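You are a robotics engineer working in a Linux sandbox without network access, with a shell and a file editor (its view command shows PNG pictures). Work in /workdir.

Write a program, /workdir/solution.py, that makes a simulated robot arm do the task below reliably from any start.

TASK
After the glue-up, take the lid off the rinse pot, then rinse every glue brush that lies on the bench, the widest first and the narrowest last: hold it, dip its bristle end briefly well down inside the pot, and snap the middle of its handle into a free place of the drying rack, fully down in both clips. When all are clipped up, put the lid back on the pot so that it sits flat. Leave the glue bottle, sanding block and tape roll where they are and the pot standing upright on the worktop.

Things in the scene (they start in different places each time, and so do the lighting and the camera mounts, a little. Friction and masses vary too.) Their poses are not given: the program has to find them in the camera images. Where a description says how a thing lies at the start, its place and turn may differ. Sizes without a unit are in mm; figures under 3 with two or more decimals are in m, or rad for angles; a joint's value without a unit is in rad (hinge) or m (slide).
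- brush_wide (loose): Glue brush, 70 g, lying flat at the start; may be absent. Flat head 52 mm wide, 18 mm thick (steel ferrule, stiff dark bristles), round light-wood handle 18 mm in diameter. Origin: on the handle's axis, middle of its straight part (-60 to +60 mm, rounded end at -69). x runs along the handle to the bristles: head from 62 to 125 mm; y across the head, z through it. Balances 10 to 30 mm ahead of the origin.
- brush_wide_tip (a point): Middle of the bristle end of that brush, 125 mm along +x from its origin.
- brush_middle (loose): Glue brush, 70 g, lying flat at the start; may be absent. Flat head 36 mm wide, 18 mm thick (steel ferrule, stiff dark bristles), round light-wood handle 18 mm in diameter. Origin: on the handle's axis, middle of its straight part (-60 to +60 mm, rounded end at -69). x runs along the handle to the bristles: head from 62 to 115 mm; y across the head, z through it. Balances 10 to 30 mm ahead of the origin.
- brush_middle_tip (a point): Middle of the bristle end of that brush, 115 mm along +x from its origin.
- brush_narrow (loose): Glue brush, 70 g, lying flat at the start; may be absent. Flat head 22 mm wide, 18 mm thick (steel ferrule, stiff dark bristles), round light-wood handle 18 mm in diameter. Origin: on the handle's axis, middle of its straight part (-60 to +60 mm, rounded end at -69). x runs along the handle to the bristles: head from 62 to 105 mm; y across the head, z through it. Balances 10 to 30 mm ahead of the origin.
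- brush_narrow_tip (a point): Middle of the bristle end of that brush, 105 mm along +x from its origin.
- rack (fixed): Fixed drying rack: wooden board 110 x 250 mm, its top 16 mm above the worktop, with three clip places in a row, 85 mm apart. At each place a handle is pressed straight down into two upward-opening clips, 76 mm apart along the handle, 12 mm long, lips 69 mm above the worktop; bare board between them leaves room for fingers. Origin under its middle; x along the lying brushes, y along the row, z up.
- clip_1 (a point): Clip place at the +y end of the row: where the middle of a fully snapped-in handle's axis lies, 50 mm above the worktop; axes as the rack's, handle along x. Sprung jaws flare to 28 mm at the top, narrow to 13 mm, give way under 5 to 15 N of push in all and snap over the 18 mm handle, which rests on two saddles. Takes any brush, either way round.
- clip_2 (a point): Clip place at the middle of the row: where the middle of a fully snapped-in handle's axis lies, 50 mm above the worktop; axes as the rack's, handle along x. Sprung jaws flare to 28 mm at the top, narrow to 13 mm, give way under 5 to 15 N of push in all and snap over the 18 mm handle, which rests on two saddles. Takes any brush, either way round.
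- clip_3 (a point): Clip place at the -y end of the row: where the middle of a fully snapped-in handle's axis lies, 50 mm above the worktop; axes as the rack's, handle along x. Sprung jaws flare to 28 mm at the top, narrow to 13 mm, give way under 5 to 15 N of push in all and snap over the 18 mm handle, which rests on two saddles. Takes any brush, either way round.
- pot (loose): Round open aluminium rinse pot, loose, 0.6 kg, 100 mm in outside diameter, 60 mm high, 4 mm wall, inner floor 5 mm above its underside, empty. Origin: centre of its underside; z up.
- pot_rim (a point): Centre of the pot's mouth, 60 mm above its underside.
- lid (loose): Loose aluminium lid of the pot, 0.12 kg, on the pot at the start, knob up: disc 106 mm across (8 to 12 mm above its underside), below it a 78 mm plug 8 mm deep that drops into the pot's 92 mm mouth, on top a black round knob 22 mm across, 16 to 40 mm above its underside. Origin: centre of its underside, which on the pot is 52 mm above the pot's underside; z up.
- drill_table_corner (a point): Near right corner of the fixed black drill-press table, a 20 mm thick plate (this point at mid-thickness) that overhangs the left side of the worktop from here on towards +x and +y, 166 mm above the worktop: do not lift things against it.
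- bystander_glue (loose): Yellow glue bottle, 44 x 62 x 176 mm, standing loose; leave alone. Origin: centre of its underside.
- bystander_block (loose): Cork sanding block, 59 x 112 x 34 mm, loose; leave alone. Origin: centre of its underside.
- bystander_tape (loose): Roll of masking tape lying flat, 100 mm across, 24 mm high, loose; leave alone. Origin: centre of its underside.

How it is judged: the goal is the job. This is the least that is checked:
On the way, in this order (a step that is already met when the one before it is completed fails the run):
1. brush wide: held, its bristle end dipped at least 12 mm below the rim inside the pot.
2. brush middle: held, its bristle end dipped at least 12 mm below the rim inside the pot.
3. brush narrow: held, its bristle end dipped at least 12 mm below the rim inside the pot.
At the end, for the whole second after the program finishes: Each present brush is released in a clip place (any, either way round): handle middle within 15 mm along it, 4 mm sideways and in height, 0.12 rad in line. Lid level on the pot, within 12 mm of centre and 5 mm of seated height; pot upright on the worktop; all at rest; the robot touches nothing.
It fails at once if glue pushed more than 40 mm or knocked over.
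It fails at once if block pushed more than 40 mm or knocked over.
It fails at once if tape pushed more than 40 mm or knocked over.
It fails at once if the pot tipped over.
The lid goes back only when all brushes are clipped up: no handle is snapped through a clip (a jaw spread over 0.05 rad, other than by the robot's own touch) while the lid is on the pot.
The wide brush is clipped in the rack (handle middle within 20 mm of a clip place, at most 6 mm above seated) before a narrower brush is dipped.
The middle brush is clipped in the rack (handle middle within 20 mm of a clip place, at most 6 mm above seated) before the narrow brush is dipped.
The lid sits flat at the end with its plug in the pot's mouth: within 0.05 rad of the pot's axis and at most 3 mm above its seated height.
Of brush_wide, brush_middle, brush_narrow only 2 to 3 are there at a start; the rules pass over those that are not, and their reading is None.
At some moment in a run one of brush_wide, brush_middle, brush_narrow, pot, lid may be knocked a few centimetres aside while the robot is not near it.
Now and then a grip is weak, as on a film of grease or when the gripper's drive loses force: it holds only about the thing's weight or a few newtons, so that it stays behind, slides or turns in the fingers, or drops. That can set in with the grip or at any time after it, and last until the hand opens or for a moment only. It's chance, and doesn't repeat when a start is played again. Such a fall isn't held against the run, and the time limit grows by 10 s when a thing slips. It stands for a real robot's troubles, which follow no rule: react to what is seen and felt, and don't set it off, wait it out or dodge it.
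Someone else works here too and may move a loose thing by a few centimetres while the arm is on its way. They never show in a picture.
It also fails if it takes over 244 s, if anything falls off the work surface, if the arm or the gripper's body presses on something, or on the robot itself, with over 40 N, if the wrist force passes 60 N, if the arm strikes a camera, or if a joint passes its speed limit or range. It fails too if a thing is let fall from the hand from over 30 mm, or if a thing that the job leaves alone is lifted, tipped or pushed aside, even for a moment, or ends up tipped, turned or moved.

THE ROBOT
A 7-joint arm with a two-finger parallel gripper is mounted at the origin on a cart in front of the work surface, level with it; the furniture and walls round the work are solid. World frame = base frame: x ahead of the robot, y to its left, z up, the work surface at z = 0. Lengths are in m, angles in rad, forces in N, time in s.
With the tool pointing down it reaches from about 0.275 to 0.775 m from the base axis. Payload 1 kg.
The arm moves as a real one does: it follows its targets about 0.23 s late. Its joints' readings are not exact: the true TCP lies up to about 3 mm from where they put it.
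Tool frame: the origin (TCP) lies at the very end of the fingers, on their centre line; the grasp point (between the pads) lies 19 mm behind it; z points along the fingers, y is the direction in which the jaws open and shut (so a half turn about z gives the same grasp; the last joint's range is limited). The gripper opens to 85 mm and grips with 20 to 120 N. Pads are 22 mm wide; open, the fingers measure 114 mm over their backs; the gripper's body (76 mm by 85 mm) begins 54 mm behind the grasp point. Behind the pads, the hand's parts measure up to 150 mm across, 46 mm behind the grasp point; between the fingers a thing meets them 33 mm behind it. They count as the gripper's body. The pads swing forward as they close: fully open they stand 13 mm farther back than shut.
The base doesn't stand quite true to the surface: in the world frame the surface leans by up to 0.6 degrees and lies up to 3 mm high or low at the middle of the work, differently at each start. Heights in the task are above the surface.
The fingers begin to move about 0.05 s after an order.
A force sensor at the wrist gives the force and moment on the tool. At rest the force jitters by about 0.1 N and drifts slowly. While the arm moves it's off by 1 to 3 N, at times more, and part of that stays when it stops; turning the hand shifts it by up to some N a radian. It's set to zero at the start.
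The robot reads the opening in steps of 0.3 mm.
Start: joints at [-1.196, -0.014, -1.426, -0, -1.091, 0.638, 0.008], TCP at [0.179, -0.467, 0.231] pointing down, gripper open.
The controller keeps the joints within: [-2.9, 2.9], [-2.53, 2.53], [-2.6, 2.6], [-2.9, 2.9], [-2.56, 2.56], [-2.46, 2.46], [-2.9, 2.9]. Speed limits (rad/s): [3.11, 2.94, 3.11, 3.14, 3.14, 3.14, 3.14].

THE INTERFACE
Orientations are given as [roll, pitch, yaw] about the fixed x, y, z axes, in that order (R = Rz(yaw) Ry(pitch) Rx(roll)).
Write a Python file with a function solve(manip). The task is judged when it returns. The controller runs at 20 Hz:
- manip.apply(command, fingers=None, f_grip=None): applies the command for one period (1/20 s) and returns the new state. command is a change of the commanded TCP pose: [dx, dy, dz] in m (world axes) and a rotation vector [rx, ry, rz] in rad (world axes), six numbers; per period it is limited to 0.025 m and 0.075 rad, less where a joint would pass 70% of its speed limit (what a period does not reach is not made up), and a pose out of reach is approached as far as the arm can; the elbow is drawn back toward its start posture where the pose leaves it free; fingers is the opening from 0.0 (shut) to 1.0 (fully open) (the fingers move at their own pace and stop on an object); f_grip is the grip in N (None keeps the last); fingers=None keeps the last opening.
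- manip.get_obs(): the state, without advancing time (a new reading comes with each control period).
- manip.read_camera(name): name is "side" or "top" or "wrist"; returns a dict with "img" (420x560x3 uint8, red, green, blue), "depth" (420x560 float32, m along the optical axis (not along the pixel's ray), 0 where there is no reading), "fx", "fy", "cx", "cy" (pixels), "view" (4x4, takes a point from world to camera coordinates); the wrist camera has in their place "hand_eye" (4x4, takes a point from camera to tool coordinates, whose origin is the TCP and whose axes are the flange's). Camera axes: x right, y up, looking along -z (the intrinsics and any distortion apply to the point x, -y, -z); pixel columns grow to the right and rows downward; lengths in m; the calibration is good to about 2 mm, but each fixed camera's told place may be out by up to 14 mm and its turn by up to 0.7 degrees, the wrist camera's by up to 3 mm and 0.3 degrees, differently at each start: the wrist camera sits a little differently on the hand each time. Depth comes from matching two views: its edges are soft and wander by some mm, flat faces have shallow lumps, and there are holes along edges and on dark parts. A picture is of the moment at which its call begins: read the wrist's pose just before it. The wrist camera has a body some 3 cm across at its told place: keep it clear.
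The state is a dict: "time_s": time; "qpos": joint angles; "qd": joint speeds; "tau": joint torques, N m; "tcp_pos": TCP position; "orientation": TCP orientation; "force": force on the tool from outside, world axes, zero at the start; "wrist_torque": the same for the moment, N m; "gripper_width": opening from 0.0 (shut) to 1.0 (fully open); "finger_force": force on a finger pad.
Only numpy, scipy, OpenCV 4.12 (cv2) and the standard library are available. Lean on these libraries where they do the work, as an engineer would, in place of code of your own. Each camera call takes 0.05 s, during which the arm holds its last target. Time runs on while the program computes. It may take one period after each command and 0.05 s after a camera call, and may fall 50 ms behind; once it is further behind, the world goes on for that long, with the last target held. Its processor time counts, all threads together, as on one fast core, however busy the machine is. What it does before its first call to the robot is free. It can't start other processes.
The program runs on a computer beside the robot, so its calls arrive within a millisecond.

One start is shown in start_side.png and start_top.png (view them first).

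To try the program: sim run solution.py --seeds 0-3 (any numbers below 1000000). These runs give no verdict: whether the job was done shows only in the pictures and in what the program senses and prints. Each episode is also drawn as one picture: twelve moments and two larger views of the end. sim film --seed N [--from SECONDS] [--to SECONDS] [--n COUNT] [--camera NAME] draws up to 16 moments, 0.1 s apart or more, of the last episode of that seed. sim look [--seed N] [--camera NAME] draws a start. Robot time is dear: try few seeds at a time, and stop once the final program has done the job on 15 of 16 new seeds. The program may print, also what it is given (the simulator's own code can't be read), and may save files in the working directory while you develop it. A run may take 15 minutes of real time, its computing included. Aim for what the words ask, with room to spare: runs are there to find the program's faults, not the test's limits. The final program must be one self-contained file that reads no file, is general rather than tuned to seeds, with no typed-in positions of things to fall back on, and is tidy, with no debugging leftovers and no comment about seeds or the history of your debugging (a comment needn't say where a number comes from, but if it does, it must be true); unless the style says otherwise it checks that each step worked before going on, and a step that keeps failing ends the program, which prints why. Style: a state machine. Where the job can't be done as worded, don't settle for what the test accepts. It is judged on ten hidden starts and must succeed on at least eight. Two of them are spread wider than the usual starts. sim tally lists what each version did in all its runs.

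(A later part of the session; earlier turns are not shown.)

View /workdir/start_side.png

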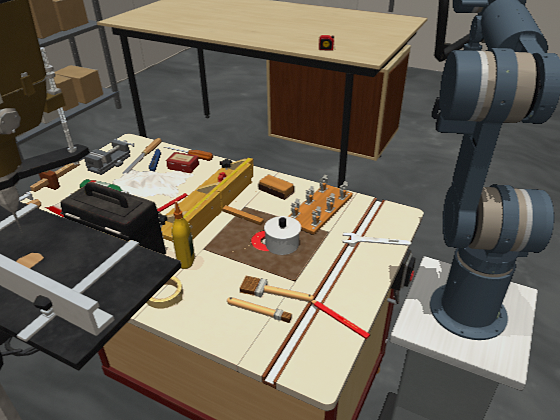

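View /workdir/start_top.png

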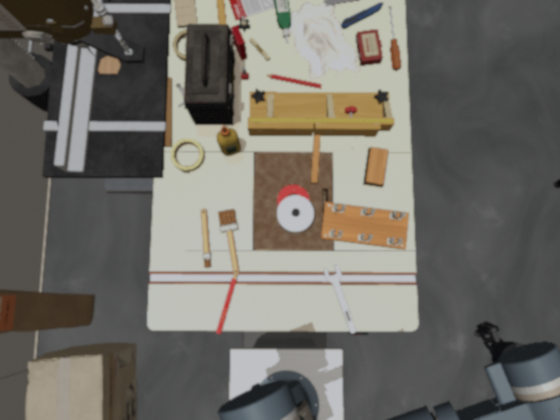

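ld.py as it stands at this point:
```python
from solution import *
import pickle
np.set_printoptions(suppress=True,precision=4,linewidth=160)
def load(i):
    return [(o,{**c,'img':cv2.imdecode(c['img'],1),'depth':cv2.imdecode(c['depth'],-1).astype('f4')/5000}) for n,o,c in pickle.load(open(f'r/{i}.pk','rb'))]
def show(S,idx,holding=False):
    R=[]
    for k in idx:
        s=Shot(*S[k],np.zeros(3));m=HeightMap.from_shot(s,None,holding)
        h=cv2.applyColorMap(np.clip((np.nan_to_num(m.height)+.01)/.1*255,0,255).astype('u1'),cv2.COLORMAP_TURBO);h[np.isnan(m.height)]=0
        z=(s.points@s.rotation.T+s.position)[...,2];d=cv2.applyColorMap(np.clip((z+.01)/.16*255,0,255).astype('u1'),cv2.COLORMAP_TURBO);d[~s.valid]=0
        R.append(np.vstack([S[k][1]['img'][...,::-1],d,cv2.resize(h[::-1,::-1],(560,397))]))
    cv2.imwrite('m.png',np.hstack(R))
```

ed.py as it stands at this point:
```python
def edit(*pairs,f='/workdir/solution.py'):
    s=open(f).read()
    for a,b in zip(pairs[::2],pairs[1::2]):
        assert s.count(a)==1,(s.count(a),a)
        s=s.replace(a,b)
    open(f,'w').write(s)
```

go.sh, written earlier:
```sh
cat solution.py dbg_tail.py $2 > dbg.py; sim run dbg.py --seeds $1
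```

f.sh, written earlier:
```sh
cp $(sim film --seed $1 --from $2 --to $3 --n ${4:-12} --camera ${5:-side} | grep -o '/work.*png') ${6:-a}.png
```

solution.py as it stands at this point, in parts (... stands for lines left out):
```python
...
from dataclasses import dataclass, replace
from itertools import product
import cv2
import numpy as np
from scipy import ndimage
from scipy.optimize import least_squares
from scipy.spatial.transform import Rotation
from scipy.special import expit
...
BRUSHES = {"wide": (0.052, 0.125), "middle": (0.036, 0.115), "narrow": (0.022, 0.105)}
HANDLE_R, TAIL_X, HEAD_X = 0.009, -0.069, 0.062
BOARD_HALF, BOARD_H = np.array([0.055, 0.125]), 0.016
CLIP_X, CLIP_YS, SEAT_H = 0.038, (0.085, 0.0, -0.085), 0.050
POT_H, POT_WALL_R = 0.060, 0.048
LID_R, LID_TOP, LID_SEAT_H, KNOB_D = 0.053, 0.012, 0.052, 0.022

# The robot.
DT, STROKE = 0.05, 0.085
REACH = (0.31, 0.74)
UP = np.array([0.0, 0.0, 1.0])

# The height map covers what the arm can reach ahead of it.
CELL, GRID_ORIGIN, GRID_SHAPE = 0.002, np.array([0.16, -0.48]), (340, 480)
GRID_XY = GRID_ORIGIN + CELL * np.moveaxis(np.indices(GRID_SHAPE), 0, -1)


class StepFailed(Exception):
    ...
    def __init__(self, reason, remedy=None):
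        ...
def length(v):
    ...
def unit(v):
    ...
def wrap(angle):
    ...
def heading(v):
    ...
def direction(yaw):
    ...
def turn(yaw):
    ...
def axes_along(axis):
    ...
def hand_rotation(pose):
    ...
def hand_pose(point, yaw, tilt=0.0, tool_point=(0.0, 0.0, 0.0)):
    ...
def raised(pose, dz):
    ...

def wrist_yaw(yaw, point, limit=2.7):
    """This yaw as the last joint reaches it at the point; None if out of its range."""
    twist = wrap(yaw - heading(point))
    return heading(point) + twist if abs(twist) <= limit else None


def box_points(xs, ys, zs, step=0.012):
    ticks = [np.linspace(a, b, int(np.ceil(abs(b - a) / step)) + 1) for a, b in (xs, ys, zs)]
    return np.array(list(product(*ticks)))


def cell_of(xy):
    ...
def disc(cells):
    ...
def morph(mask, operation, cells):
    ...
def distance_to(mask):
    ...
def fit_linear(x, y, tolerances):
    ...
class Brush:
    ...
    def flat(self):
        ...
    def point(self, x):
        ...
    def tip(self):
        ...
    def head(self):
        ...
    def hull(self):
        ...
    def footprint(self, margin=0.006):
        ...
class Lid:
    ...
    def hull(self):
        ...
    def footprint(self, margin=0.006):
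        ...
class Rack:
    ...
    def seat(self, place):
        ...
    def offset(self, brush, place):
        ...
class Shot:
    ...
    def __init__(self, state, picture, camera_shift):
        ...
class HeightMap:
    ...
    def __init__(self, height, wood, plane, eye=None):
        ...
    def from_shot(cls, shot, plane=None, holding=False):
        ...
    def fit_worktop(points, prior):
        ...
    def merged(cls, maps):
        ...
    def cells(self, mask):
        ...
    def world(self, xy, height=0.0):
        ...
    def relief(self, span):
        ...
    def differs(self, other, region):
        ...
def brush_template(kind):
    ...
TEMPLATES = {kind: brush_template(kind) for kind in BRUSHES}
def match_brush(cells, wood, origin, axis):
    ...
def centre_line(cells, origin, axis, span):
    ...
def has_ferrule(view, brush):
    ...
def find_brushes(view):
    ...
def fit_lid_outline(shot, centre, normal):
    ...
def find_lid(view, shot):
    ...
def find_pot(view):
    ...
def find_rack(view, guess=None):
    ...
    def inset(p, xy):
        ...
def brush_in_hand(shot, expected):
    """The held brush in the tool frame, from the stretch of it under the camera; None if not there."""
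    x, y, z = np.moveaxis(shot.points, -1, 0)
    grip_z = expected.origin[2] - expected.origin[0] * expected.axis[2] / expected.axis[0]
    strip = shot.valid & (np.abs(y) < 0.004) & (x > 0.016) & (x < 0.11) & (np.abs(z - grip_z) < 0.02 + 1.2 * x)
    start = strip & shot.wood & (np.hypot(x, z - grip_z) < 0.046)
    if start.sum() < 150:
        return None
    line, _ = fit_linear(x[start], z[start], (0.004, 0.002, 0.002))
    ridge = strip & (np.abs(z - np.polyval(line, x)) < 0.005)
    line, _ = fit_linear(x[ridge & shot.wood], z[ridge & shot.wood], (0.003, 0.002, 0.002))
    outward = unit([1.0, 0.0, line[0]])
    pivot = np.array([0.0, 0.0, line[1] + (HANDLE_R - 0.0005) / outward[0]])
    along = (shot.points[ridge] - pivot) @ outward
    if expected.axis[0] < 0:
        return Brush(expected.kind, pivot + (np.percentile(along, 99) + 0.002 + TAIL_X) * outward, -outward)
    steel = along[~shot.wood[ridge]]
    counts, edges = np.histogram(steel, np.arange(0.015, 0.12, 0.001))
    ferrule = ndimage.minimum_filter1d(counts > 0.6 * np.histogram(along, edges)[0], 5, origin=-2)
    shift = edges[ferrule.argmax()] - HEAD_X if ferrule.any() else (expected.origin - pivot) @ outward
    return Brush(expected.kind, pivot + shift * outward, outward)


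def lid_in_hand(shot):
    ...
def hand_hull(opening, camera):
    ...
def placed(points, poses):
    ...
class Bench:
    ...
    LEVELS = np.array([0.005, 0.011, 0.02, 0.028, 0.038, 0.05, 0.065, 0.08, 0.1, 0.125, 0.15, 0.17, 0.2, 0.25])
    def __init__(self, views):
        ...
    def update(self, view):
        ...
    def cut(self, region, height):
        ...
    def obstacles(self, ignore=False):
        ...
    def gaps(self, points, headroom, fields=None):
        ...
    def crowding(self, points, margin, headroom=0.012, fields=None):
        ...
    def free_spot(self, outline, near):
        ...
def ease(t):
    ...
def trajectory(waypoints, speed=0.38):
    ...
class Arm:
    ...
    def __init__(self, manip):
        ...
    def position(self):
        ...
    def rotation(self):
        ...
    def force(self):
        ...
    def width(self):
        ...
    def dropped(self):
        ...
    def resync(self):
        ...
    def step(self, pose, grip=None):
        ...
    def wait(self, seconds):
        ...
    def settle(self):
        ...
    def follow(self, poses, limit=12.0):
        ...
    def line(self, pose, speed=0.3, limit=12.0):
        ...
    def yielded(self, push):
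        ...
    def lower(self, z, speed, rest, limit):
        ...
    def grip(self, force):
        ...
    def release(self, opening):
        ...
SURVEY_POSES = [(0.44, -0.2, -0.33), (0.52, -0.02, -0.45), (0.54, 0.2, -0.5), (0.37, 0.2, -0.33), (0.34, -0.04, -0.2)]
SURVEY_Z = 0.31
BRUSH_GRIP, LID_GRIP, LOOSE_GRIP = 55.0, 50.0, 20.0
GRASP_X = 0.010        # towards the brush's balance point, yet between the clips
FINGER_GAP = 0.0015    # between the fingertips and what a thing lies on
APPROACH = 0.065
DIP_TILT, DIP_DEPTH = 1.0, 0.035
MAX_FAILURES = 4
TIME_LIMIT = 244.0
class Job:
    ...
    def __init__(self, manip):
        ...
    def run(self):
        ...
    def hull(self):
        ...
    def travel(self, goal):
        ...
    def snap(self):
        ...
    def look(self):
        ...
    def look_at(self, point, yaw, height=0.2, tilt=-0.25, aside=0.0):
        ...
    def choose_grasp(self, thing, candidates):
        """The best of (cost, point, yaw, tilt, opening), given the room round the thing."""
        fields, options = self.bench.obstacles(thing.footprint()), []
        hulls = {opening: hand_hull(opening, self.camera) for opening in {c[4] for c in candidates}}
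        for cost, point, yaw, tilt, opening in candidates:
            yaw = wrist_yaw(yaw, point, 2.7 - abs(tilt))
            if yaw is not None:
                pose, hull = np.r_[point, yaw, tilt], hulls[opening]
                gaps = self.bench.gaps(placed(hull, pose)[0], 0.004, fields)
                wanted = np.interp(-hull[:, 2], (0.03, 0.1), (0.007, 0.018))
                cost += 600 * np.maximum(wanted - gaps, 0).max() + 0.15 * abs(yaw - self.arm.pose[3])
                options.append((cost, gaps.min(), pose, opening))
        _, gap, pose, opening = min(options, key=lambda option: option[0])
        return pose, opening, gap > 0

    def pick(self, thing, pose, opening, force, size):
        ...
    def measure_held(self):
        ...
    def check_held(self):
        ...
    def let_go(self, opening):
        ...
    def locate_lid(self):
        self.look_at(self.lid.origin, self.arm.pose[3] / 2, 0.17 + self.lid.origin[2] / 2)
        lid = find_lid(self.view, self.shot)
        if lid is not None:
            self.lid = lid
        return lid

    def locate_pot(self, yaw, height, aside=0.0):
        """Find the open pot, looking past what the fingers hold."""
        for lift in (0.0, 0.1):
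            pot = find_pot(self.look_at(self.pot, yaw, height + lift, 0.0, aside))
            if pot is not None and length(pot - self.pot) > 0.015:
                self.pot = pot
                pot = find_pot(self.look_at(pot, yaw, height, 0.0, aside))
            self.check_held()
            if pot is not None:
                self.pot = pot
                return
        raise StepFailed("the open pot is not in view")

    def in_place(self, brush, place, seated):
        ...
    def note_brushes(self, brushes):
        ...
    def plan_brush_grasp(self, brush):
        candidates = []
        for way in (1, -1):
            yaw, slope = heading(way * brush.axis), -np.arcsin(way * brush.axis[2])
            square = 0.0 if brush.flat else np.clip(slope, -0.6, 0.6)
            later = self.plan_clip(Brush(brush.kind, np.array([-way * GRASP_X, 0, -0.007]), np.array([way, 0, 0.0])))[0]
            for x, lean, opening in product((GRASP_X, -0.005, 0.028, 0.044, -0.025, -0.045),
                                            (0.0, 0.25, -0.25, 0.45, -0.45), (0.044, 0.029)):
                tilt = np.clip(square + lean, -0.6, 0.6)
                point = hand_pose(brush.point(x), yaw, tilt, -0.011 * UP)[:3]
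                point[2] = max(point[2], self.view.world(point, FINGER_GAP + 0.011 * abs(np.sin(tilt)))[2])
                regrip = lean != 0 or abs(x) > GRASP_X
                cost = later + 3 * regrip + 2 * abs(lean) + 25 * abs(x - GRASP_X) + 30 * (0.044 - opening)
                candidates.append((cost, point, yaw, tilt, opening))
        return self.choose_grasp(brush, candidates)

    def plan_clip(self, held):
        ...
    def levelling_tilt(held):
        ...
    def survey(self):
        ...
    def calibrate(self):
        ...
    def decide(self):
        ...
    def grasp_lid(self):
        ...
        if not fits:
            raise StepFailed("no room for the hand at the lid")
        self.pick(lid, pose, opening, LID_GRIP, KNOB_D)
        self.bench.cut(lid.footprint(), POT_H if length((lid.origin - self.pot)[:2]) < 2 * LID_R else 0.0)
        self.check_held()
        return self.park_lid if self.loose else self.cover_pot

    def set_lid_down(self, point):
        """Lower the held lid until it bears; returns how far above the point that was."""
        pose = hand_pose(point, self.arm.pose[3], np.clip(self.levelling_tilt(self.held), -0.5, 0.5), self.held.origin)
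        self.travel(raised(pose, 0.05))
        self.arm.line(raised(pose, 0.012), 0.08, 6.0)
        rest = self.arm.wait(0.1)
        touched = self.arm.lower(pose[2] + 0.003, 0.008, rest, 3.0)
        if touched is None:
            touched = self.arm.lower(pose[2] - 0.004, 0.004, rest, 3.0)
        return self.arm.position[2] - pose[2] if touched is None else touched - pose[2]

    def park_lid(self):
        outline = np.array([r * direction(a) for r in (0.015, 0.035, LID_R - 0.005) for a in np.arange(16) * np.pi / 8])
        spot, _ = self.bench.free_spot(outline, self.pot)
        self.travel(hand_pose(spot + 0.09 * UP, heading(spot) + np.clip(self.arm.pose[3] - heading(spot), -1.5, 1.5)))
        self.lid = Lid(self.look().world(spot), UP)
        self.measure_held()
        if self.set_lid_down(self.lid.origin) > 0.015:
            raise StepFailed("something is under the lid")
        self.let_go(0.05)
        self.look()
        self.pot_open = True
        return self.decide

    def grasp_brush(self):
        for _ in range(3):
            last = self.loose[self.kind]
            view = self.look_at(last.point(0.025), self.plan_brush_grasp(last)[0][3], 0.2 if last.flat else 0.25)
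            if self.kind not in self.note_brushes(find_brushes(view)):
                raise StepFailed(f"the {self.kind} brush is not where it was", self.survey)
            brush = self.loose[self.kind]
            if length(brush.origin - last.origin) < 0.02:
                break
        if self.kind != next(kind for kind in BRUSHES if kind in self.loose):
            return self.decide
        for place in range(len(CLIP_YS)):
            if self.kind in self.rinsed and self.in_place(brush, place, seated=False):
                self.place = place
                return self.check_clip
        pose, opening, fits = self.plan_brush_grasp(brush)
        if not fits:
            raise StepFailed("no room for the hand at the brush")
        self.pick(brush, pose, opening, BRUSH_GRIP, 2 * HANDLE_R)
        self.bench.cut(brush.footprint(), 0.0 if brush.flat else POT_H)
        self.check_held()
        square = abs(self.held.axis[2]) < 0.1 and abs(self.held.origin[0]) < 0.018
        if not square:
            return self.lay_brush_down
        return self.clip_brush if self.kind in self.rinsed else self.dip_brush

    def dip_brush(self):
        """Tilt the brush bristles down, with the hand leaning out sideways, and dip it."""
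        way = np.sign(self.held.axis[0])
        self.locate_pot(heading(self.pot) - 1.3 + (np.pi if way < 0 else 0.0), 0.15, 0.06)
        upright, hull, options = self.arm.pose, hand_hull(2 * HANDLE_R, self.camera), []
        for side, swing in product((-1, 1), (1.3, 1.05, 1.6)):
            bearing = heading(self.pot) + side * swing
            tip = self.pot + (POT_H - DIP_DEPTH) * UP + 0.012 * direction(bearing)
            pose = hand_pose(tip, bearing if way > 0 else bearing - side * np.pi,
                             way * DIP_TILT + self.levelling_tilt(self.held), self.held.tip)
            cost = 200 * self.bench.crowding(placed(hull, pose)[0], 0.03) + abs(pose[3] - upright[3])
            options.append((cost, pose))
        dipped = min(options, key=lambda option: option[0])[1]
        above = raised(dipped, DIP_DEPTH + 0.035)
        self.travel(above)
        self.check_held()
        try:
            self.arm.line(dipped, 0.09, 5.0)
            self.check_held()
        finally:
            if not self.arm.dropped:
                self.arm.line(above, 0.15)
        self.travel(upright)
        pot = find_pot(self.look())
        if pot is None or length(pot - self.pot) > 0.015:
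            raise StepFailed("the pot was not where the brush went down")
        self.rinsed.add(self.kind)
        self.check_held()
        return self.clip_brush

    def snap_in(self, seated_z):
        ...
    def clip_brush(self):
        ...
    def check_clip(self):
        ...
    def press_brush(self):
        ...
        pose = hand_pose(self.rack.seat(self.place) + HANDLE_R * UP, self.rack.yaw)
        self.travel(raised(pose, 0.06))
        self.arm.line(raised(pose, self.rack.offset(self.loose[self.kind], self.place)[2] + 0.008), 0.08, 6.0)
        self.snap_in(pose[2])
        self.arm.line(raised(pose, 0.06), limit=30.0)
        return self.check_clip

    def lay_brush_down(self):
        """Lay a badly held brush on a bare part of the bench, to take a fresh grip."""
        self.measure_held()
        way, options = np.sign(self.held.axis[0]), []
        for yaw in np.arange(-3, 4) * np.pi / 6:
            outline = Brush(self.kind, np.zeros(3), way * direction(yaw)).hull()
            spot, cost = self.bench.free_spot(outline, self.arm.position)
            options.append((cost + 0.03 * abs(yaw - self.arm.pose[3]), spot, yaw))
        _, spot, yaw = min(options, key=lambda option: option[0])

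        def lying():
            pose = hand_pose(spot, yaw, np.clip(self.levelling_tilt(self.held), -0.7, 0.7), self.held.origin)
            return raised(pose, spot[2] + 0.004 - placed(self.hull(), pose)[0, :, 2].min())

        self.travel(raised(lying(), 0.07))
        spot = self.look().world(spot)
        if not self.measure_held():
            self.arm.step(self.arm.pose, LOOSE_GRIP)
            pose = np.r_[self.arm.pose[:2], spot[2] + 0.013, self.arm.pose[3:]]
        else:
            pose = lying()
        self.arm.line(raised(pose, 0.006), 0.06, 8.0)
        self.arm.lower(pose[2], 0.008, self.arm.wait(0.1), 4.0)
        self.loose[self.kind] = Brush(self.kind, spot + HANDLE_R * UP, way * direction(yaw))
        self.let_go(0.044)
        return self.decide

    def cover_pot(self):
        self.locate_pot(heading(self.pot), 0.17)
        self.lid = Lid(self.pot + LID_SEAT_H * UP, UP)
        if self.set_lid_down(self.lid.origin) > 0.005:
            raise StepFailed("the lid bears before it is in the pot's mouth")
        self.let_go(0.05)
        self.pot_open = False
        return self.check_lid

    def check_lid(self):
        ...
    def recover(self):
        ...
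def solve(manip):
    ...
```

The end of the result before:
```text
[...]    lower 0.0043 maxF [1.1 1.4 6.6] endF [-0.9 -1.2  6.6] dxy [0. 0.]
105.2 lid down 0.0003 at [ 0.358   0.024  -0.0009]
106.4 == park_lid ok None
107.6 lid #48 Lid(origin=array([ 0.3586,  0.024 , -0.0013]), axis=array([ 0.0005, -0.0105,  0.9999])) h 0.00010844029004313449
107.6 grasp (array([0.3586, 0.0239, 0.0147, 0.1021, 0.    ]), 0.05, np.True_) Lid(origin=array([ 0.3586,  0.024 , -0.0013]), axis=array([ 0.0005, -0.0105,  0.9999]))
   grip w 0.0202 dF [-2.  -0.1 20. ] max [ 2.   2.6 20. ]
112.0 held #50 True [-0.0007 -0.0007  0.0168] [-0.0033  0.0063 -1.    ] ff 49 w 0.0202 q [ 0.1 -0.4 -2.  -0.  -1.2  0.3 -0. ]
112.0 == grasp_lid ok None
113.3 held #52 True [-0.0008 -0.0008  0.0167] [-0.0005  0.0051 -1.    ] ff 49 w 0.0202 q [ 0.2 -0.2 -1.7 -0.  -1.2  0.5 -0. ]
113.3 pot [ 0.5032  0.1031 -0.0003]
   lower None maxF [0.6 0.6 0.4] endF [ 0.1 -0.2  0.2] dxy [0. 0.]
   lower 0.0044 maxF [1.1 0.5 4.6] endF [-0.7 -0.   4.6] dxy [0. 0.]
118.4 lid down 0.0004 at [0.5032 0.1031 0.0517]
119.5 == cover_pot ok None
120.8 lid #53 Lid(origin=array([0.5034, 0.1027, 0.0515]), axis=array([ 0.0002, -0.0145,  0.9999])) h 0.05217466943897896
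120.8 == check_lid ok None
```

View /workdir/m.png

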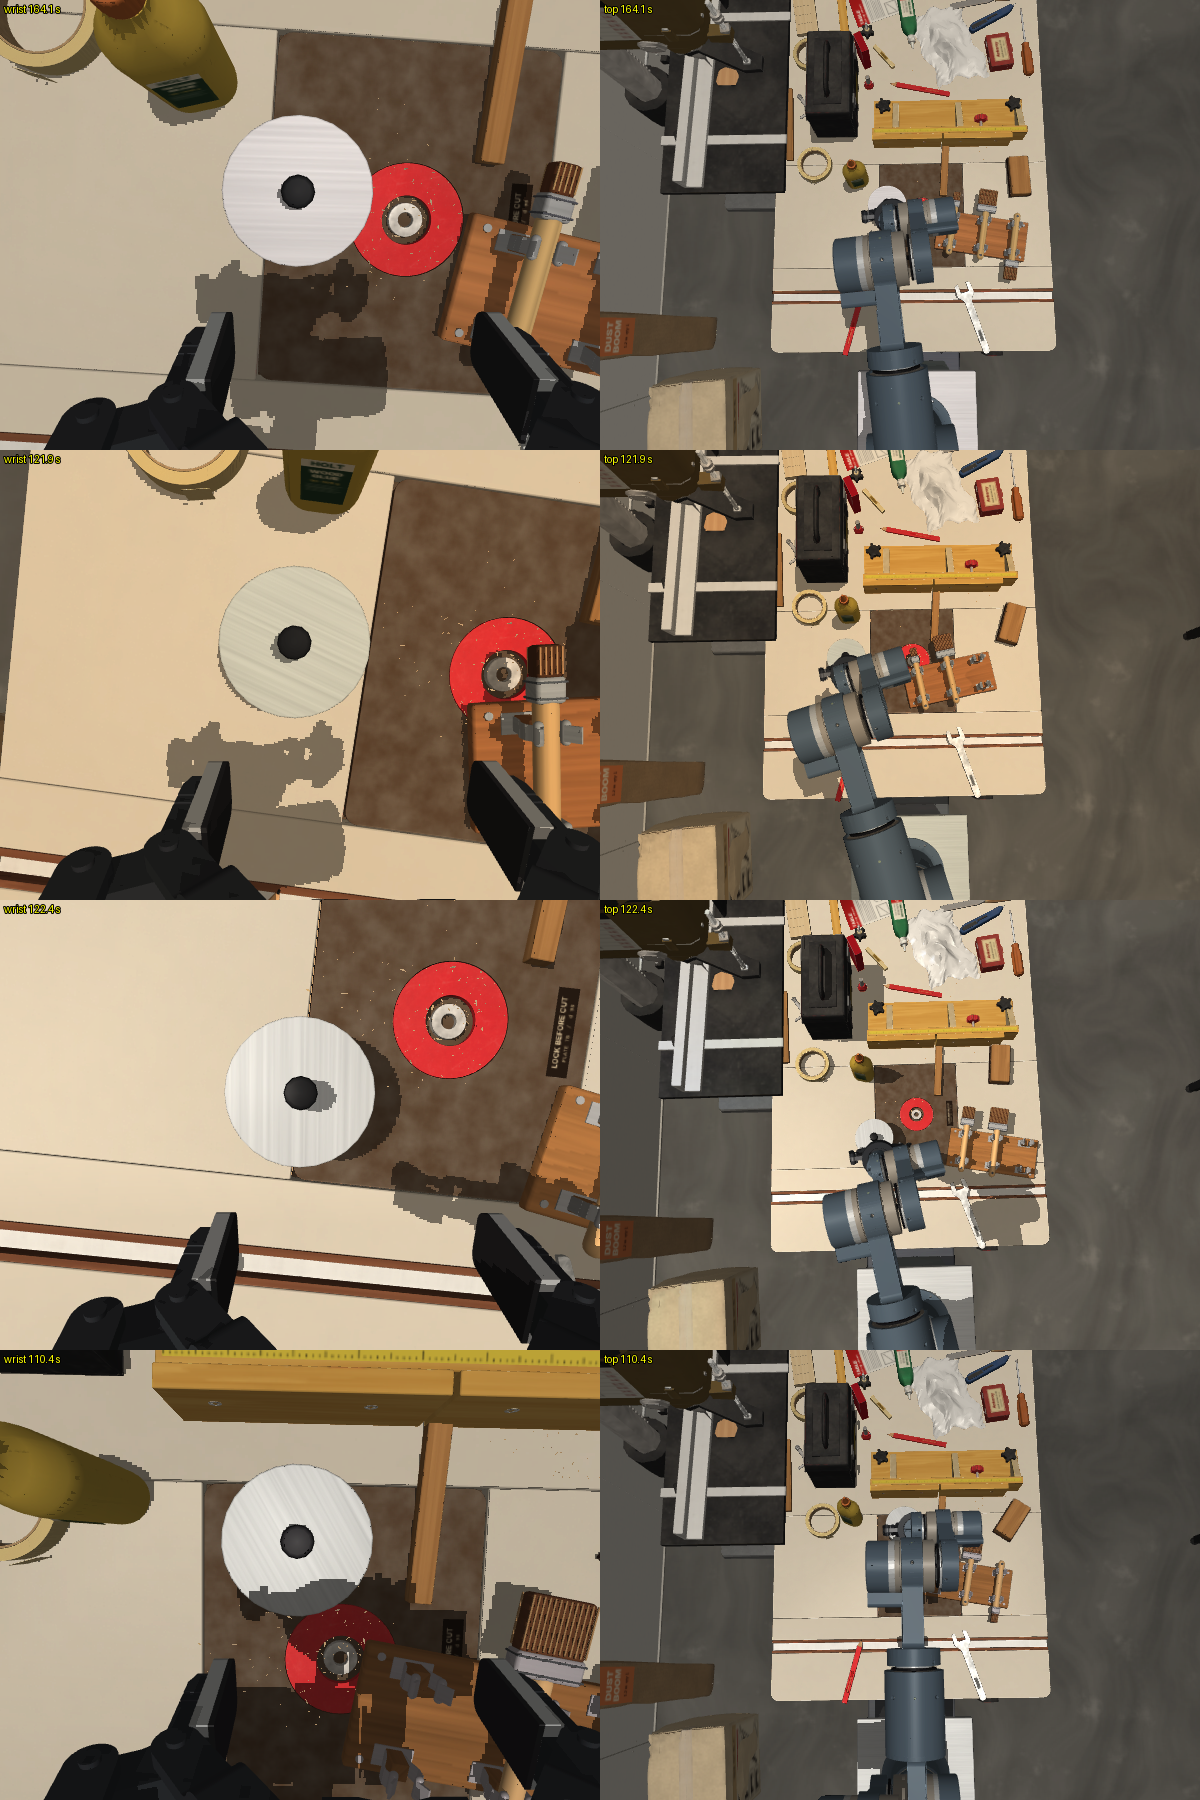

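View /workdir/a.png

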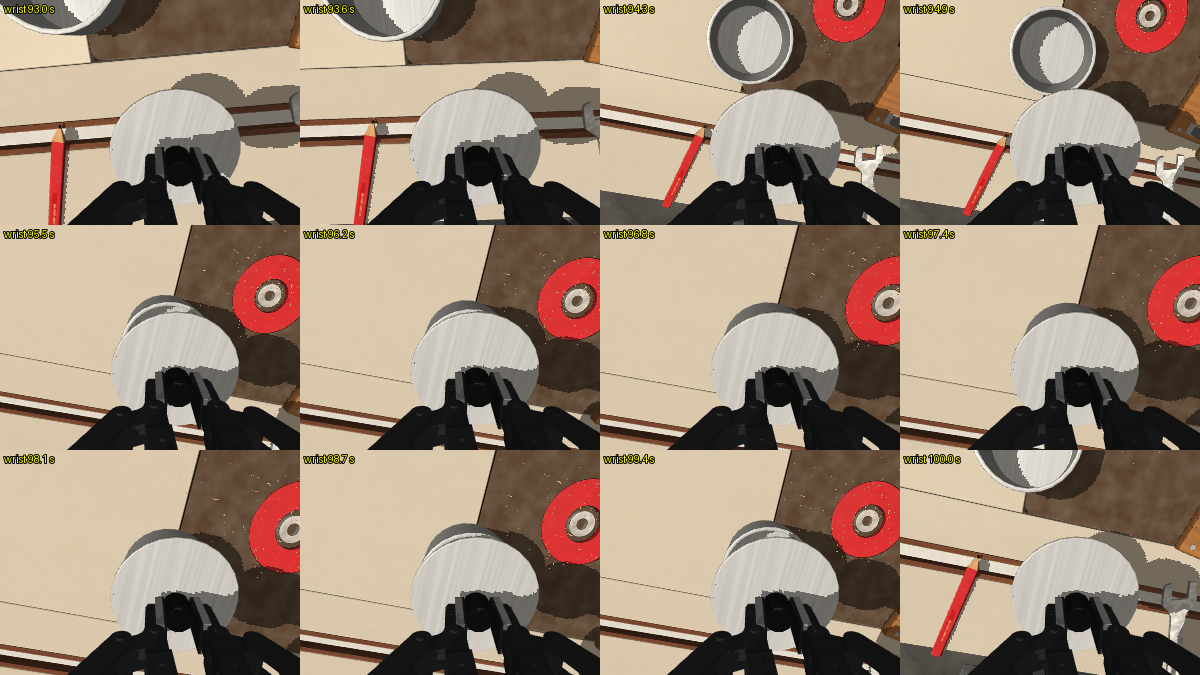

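```bash
cd /workdir; sh f.sh 104 74 96 16 wrist; sh f.sh 104 74 96 16 side b; python3 - <<'E'
from ld import *
S=load(69518);show(S,[28,32,36])
E
```

View /workdir/a.png

View /workdir/b.png

View /workdir/m.png

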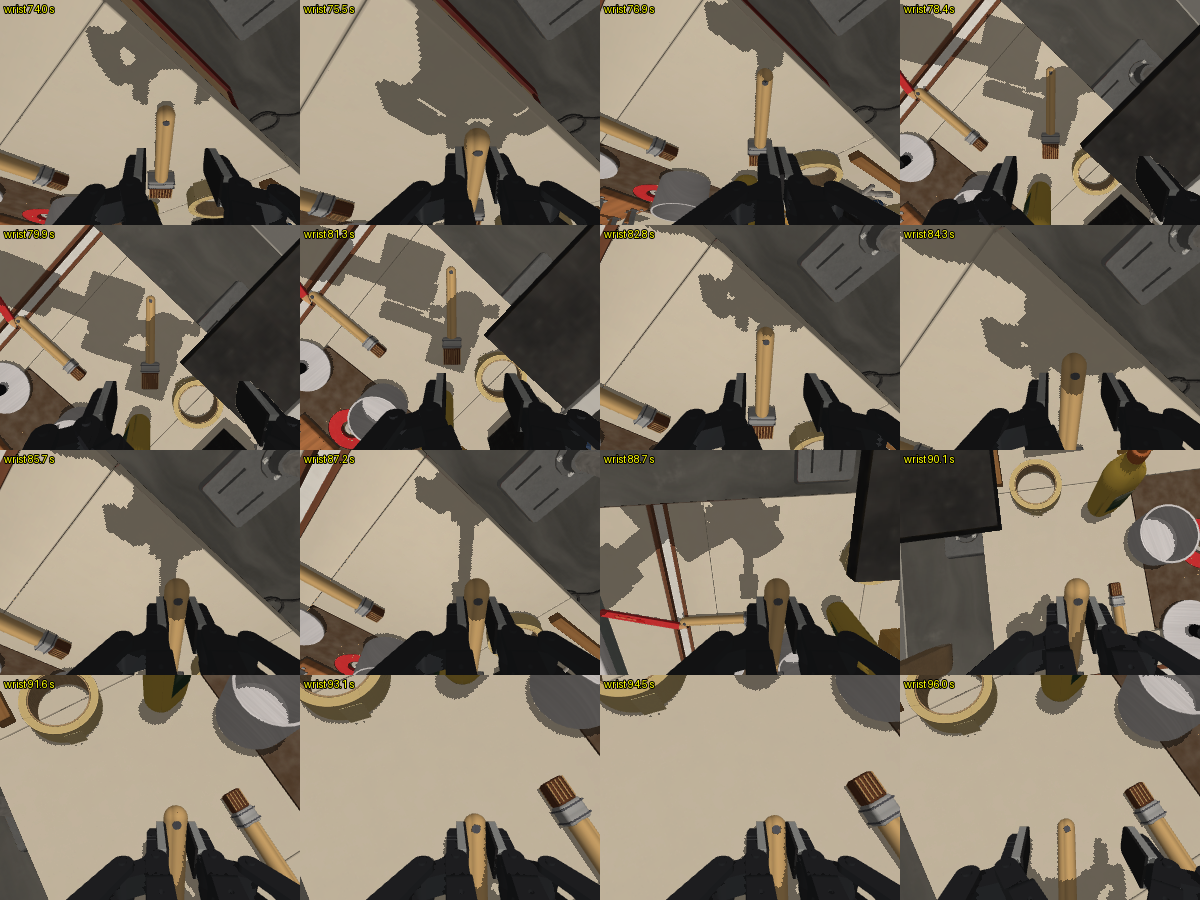

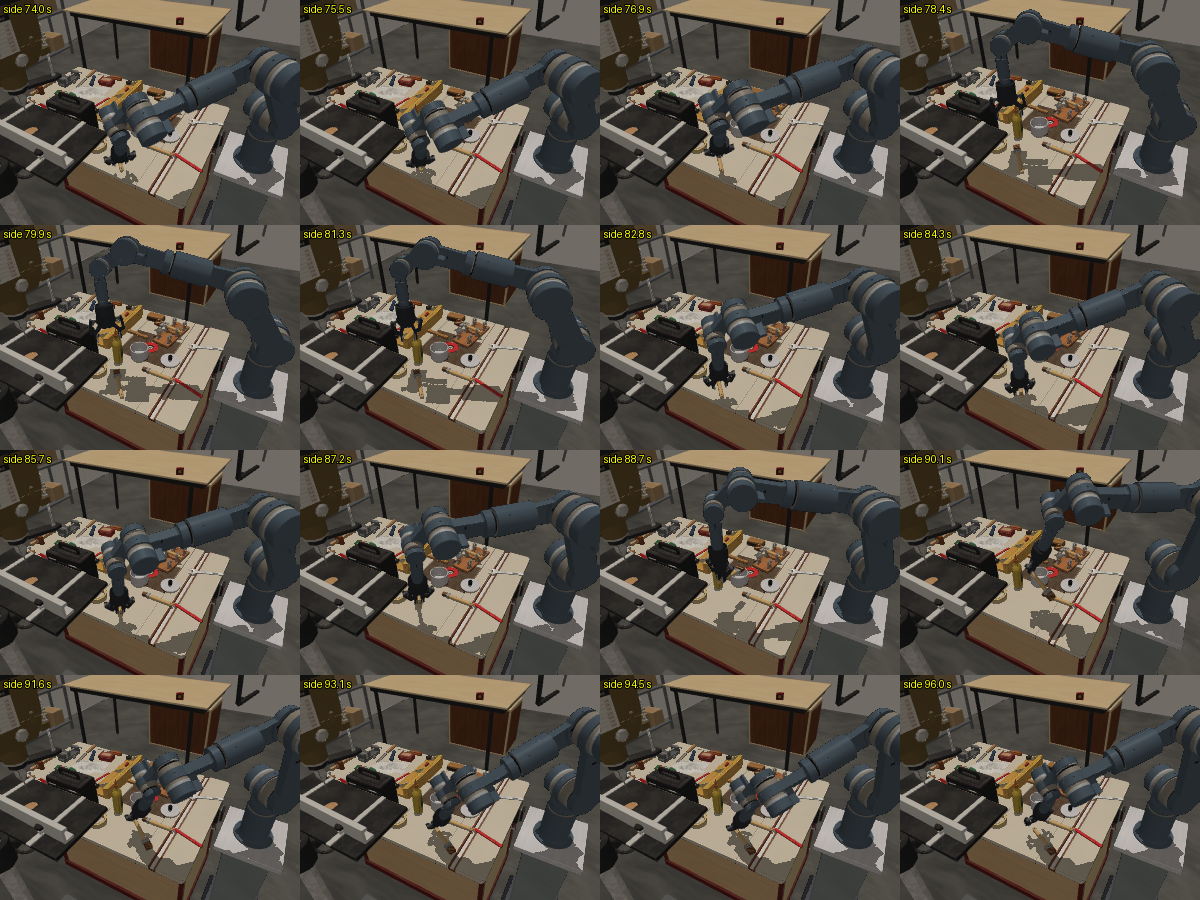

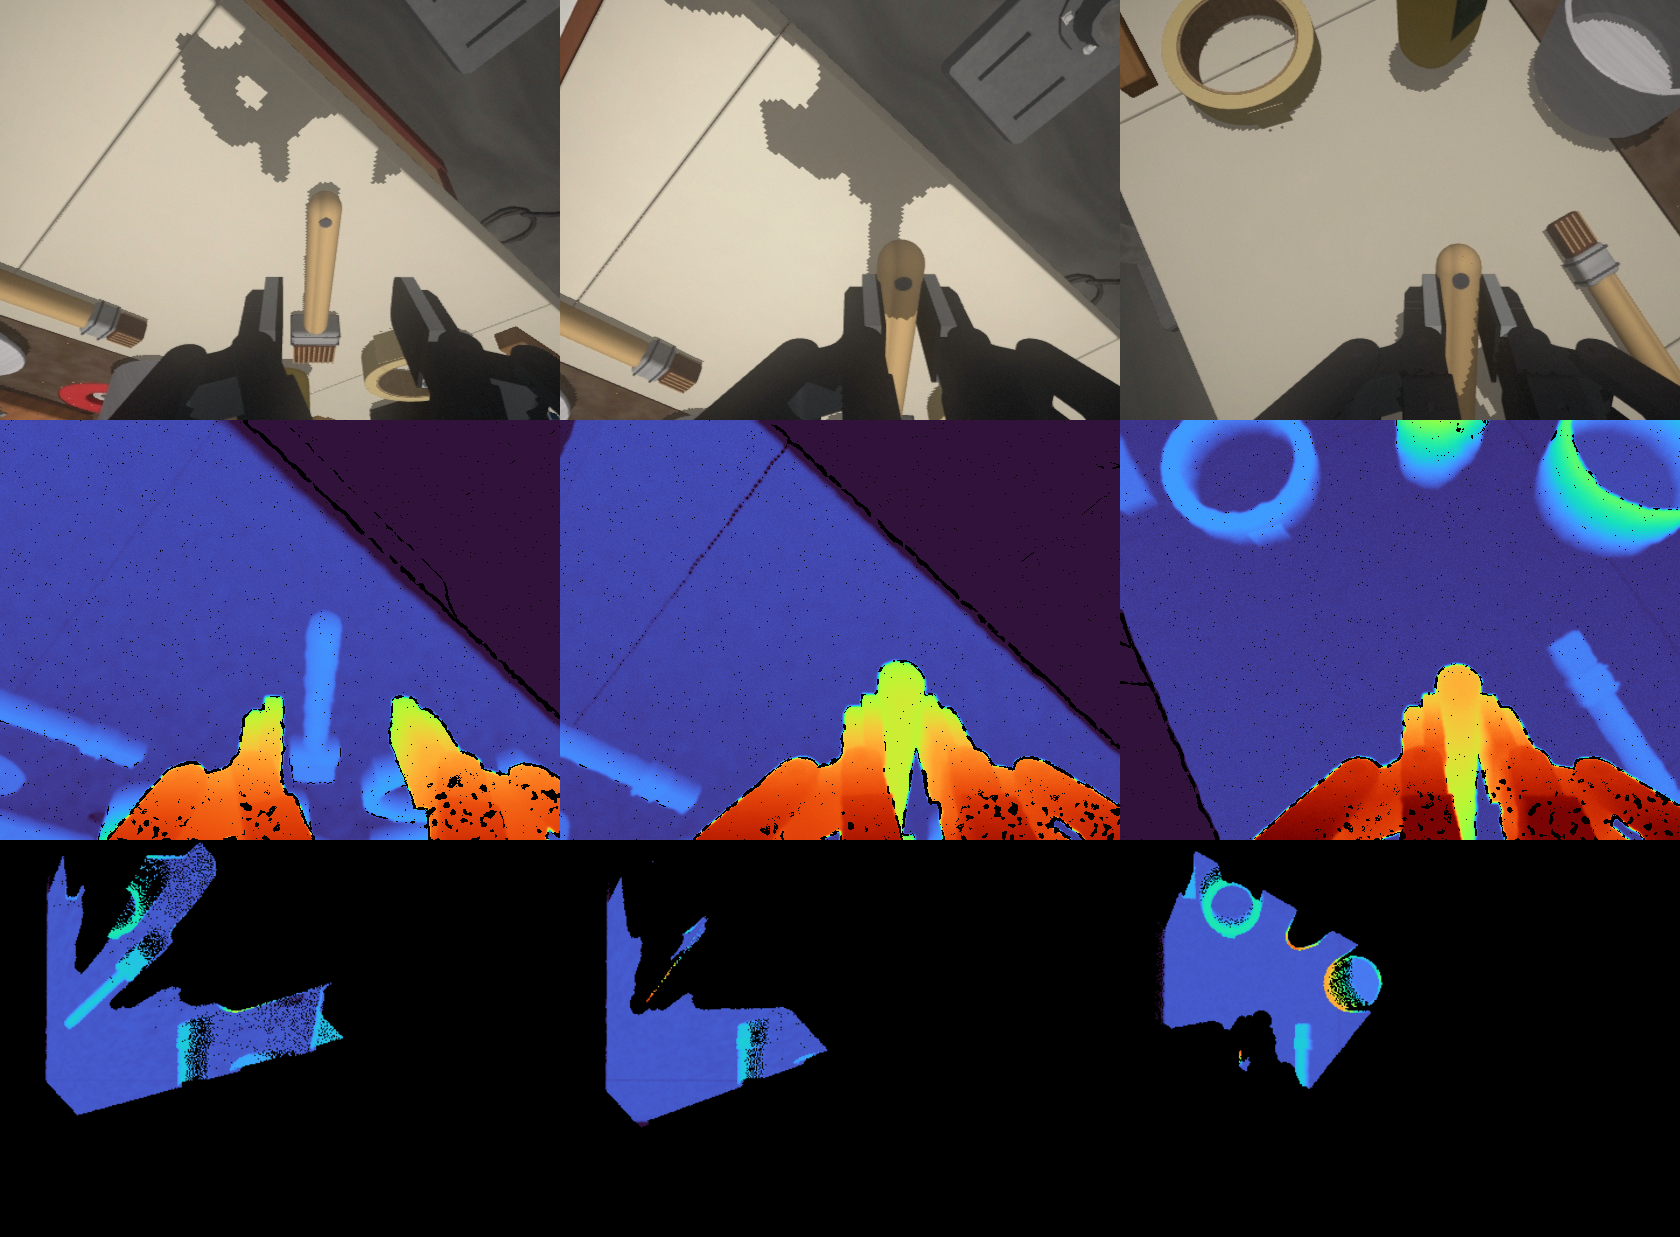

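```bash
cd /workdir; python3 - <<'E'
from ed import edit
s=open('solution.py').read()
cut=lambda a,b:s[s.index(a):s.index(b)]
edit(cut("    grip_z = expected","    outward = unit("),'''    strip = shot.valid & (np.abs(y + 0.001) < 0.003) & (x > -0.012) & (x < 0.11)
    start = strip & shot.wood & (np.hypot(x, z + 0.015) < 0.04)
    if start.sum() < 150:
        return None
    line, _ = fit_linear(x[start], z[start], (0.006, 0.003, 0.0015, 0.0015))
    ridge = strip & (np.abs(z - np.polyval(line, x)) < 0.005)
    if (ridge & shot.wood).sum() < 150:
        return None
    line, _ = fit_linear(x[ridge & shot.wood], z[ridge & shot.wood], (0.003, 0.0015, 0.0015))
''',
cut("    def set_lid_down","    def park_lid"),'''    def set_lid_down(self, point):
        """Lower the held lid until it bears; returns how far above the point it then is."""
        def resting():
            tilt = np.clip(self.levelling_tilt(self.held), -0.5, 0.5)
            return hand_pose(point, self.arm.pose[3], tilt, self.held.origin)

        self.travel(raised(resting(), 0.04))
        self.measure_held()
        pose = resting()
        self.arm.line(raised(pose, 0.012), 0.035, 5.0)
        rest = self.arm.wait(0.1)
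        if self.arm.lower(pose[2] + 0.003, 0.008, rest, 3.0) is None:
            self.arm.lower(pose[2] - 0.004, 0.004, rest, 3.0)
        self.measure_held()
        return (self.arm.position + self.arm.rotation.apply(self.held.origin) - point)[2]

''',
cut("    def lay_brush_down","    def cover_pot"),'''    def laying_pose(self, spot, yaw, tilt):
        """The hand pose with the gripped part of the handle just above the worktop, and how
        much higher the hand is when the low end of a slanting brush first touches."""
        pose = hand_pose(spot, yaw, tilt, self.held.origin)
        gripped = placed(self.held.point(-self.held.origin[0] / self.held.axis[0])[None], pose)[0, 0]
        lowest = min(gripped[2] - HANDLE_R, pose[2] - 0.011 * abs(np.sin(tilt)))
        pose = raised(pose, spot[2] + 0.003 - lowest)
        return pose, max(spot[2] - placed(self.held.hull(), pose)[0, :, 2].min(), 0.0)

    def lay_brush_down(self):
        """Lay a badly held brush on a bare part of the bench, to take a fresh grip."""
        way, tilt = np.sign(self.held.axis[0]), np.clip(self.levelling_tilt(self.held), -0.5, 0.5)
        hand, options = hand_hull(0.044, self.camera), []
        for yaw in np.arange(-3, 4) * np.pi / 6:
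            outline = Brush(self.kind, np.zeros(3), way * direction(yaw)).hull()
            spot, cost = self.bench.free_spot(outline, self.arm.position)
            pose, _ = self.laying_pose(spot, yaw, tilt)
            cost += 100 * self.bench.crowding(placed(hand, pose)[0], 0.015) + strain(pose)
            options.append((cost + 0.03 * abs(yaw - self.arm.pose[3]), spot, yaw))
        _, spot, yaw = min(options, key=lambda option: option[0])
        pose, early = self.laying_pose(spot, yaw, tilt)
        self.travel(raised(pose, early + 0.06))
        spot = self.look().world(spot)
        self.measure_held()
        pose, early = self.laying_pose(spot, yaw, tilt)
        self.arm.line(raised(pose, early + 0.006), 0.08, 8.0)
        if early > 0.008:
            # With a light grip the brush turns in the fingers about its low end as the hand comes down.
            self.arm.step(self.arm.pose, LOOSE_GRIP)
            axis = self.arm.rotation.apply(self.held.axis)
            pose[:2] += unit(axis[:2]) * early * np.tan(np.arcsin(axis[2]) / 2)
            self.arm.line(raised(pose, 0.008), 0.04, 15.0)
        self.arm.lower(pose[2], 0.008, self.arm.wait(0.1), 4.0)
        self.loose[self.kind] = Brush(self.kind, spot + HANDLE_R * UP, way * direction(yaw))
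        self.let_go(0.044)
        return self.decide

''',
'''def box_points(''','''def strain(pose):
    """A cost for leaning the hand so far that the arm must fold up or stretch out."""
    wrist = length((pose[:3] - hand_rotation(pose).apply(WRIST_LENGTH * UP))[:2])
    return 60 * max(REACH[0] - 0.03 - wrist, wrist - REACH[1], 0.0)


def box_points(''',"REACH = (0.31, 0.74)\n","REACH = (0.31, 0.74)\nWRIST_LENGTH = 0.31\n",
"+ 0.15 * abs(yaw - self.arm.pose[3])\n","\n                cost += strain(pose) + 0.15 * abs(yaw - self.arm.pose[3])\n",
"0).max() \n","0).max()\n",
"(0.0, 0.25, -0.25, 0.45, -0.45)","(0.0, 0.22, -0.22, 0.38, -0.38)","2 * abs(lean)","15 * lean ** 2",
)
E
python3 - <<'E'
from ld import *
S=load(69518)
for k in (32,34,36,39,41,42): print(k,brush_in_hand(Shot(*S[k],np.zeros(3)),Brush('middle',np.zeros(3),np.array([-1.,0,0]))))
S=load(55042)
for k in range(14,38):
  if .15<S[k][0]['gripper_width']<.2: print(k,brush_in_hand(Shot(*S[k],np.zeros(3)),Brush('middle',np.zeros(3),np.array([1.,0,0]))))
E
cat > inj.py <<'E'
import inspect as _in
_done={};_cnt={}
def _inject(j,f,g):
    i=int(_S[0][2]['img'].sum())%100000
    plan=_PLANS.get(i,_PLANS[0])
    names=[];fr=_in.currentframe()
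    while fr:names.append(fr.f_code.co_name);fr=fr.f_back
    a=j.arm;t=a.state['time_s'];p=a.position
    if j.held is None:return f,g
    C={'inpot':lambda:'dip_brush' in names and abs(a.pose[4])>.9 and 'line' in names and 'settle' in names,
       'overpot':lambda:'dip_brush' in names and abs(a.pose[4])>.9 and 'settle' in names,
       'tilting':lambda:'dip_brush' in names and abs(a.pose[4])>.3,
       'torack':lambda:'clip_brush' in names and length((p-j.rack.origin)[:2])<.1,
       'lips':lambda:'clip_brush' in names and 'lower' in names and p[2]<j.rack.origin[2]+.060,
       'lidcarry':lambda:'park_lid' in names and length((p-j.pot)[:2])>.02,
       'lidhigh':lambda:'locate_pot' in names and 'cover_pot' in names and 'settle' in names,
       'lidover':lambda:'set_lid_down' in names and 'cover_pot' in names and length((p-j.pot)[:2])<.05}
    for n,k in plan:
        if n not in _done and (k is None or len(j.clipped)==k) and C[n]():_done[n]=t;print('  INJECT',n,round(t,1))
        if n in _done and t<_done[n]+.45:return .36,g
    return f,g
_PLANS={55042:[('inpot',0),('lips',0),('torack',1),('lidcarry',None)],99422:[('overpot',1),('lidover',None),('tilting',0)],0:[('overpot',0),('inpot',1),('lidhigh',None)]}
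E
mv r/* old; sh go.sh 2,3,0 inj.py
```

```text
32 Brush(kind='middle', origin=array([-0.0415,  0.    ,  0.0042]), axis=array([-0.981 , -0.    ,  0.1938]), match=1.0, height=0.009)
34 Brush(kind='middle', origin=array([-0.0414,  0.    ,  0.0037]), axis=array([-0.9828, -0.    ,  0.1844]), match=1.0, height=0.009)
36 Brush(kind='middle', origin=array([-0.047 ,  0.    , -0.0082]), axis=array([-0.9948, -0.    , -0.1023]), match=1.0, height=0.009)
39 Brush(kind='middle', origin=array([ 0.0111,  0.    , -0.0074]), axis=array([-0.9999, -0.    , -0.0132]), match=1.0, height=0.009)
41 Brush(kind='middle', origin=array([ 0.0111,  0.    , -0.0074]), axis=array([-0.9999, -0.    , -0.0141]), match=1.0, height=0.009)
42 Brush(kind='middle', origin=array([ 0.0108,  0.    , -0.0075]), axis=array([-0.9999, -0.    , -0.0129]), match=1.0, height=0.009)
17 Brush(kind='middle', origin=array([-0.012 ,  0.    , -0.0071]), axis=array([0.9998, 0.    , 0.0181]), match=1.0, height=0.009)
18 Brush(kind='middle', origin=array([-0.012 ,  0.    , -0.0072]), axis=array([0.9998, 0.    , 0.0181]), match=1.0, height=0.009)
19 Brush(kind='middle', origin=array([-0.012 ,  0.    , -0.0071]), axis=array([0.9998, 0.    , 0.0177]), match=1.0, height=0.009)
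20 Brush(kind='middle', origin=array([-0.012 ,  0.    , -0.0071]), axis=array([0.9999, 0.    , 0.0167]), match=1.0, height=0.009)
21 Brush(kind='middle', origin=array([-0.012 ,  0.    , -0.0071]), axis=array([0.9999, 0.    , 0.0165]), match=1.0, height=0.009)
22 Brush(kind='middle', origin=array([-0.012 ,  0.    , -0.0072]), axis=array([0.9998, 0.    , 0.0182]), match=1.0, height=0.009)
23 Brush(kind='middle', origin=array([-0.012 ,  0.    , -0.0072]), axis=array([0.9998, 0.    , 0.0181]), match=1.0, height=0.009)
24 Brush(kind='middle', origin=array([-0.012 ,  0.    , -0.0072]), axis=array([0.9998, 0.    , 0.0186]), match=1.0, height=0.009)
25 Brush(kind='middle', origin=array([-0.012 ,  0.    , -0.0072]), axis=array([0.9998, 0.    , 0.0184]), match=1.0, height=0.009)
29 Brush(kind='middle', origin=array([-0.011 ,  0.    , -0.0071]), axis=array([0.9998, 0.    , 0.0181]), match=1.0, height=0.009)
30 Brush(kind='middle', origin=array([-0.011 ,  0.    , -0.0071]), axis=array([0.9999, 0.    , 0.0172]), match=1.0, height=0.009)
31 Brush(kind='middle', origin=array([-0.011 ,  0.    , -0.0071]), axis=array([0.9999, 0.    , 0.0172]), match=1.0, height=0.009)
32 Brush(kind='middle', origin=array([-0.011 ,  0.    , -0.0071]), axis=array([0.9999, 0.    , 0.0169]), match=1.0, height=0.009)
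33 Brush(kind='middle', origin=array([-0.011 ,  0.    , -0.0071]), axis=array([0.9999, 0.    , 0.0168]), match=1.0, height=0.009)
34 Brush(kind='middle', origin=array([-0.011 ,  0.    , -0.0071]), axis=array([0.9998, 0.    , 0.0178]), match=1.0, height=0.009)
35 Brush(kind='middle', origin=array([-0.011 ,  0.    , -0.0072]), axis=array([0.9998, 0.    , 0.0182]), match=1.0, height=0.009)
36 Brush(kind='middle', origin=array([-0.011 ,  0.    , -0.0071]), axis=array([0.9998, 0.    , 0.0178]), match=1.0, height=0.009)
37 Brush(kind='middle', origin=array([-0.011 ,  0.    , -0.0071]), axis=array([0.9998, 0.    , 0.0184]), match=1.0, height=0.009)
seed 2: ran (153.48 s, 2.88 s of it while the program computed)
  peaks (forces smoothed over 0.04 s; joint_speed as a share of its limit): {'wrist_N': 30.69, 'joint_speed': 0.57}; upsets: ['brush_wide was moved 19 mm at 24.4 s', 'lid knocked at 47.8 s']
  printed:
       [('middle', [0.421, 0.327, 0.009], 0.94), ('wide', [0.412, 0.246, 0.008], 0.86)]
      INJECT lidcarry 27.2
    28.3 s, park_lid: it slipped out of the fingers
      INJECT inpot 54.3
    55.3 s, dip_brush: it slipped out of the fingers
      INJECT lips 78.0
      INJECT torack 100.9
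    102.0 s, clip_brush: it slipped out of the fingers
    Done: rinsed and clipped up wide, middle; the lid is back on the pot.
    id 55042 end 151.7 qmax [1.2  0.98 2.36 0.76 1.5  0.94 1.94]
seed 3: ran (162.73 s, 3.23 s of it while the program computed)
  peaks (forces smoothed over 0.04 s; joint_speed as a share of its limit): {'wrist_N': 18.64, 'joint_speed': 0.66}; upsets: ['brush_wide was moved 25 mm at 11.7 s', 'lid knocked at 35.9 s']
  printed:
       [('wide', [0.565, 0.118, 0.007], 0.93), ('narrow', [0.532, 0.232, 0.008], 0.93)]
      INJECT tilting 50.2
    51.3 s, dip_brush: it slipped out of the fingers
      INJECT overpot 88.2
    88.6 s, dip_brush: it has shifted in the fingers
    89.4 s, lay_brush_down: it slipped out of the fingers
      INJECT lidover 144.6
    145.8 s, cover_pot: it slipped out of the fingers
    Done: rinsed and clipped up wide, narrow; the lid is back on the pot.
    id 99422 end 161.0 qmax [1.2  1.01 2.11 0.91 1.38 1.31 2.64]
seed 0: ran (147.53 s, 2.78 s of it while the program computed)
  peaks (forces smoothed over 0.04 s; joint_speed as a share of its limit): {'wrist_N': 19.29, 'joint_speed': 0.5}; upsets: ['brush_wide knocked at 53.1 s']
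  printed:
       [('middle', [0.509, 0.154, 0.014], 0.9), ('wide', [0.58, 0.24, 0.015], 0.8)]
      INJECT overpot 51.8
    52.4 s, dip_brush: it has shifted in the fingers
    53.1 s, lay_brush_down: it slipped out of the fingers
      INJECT inpot 93.8
    94.9 s, dip_brush: it slipped out of the fingers
      INJECT lidhigh 129.4
    129.8 s, cover_pot: it has shifted in the fingers
    130.6 s, park_lid: it slipped out of the fingers
    Done: rinsed and clipped up wide, middle; the lid is back on the pot.
    id 42533 end 145.8 qmax [1.2  0.8  2.14 0.72 1.41 0.86 1.9 ]
seed 0 drawn, picture: /workdir/pics/film_26_0.png
seed 2 drawn, picture: /workdir/pics/film_26_2.png
seed 3 drawn, picture: /workdir/pics/film_26_3.png
3 run
```

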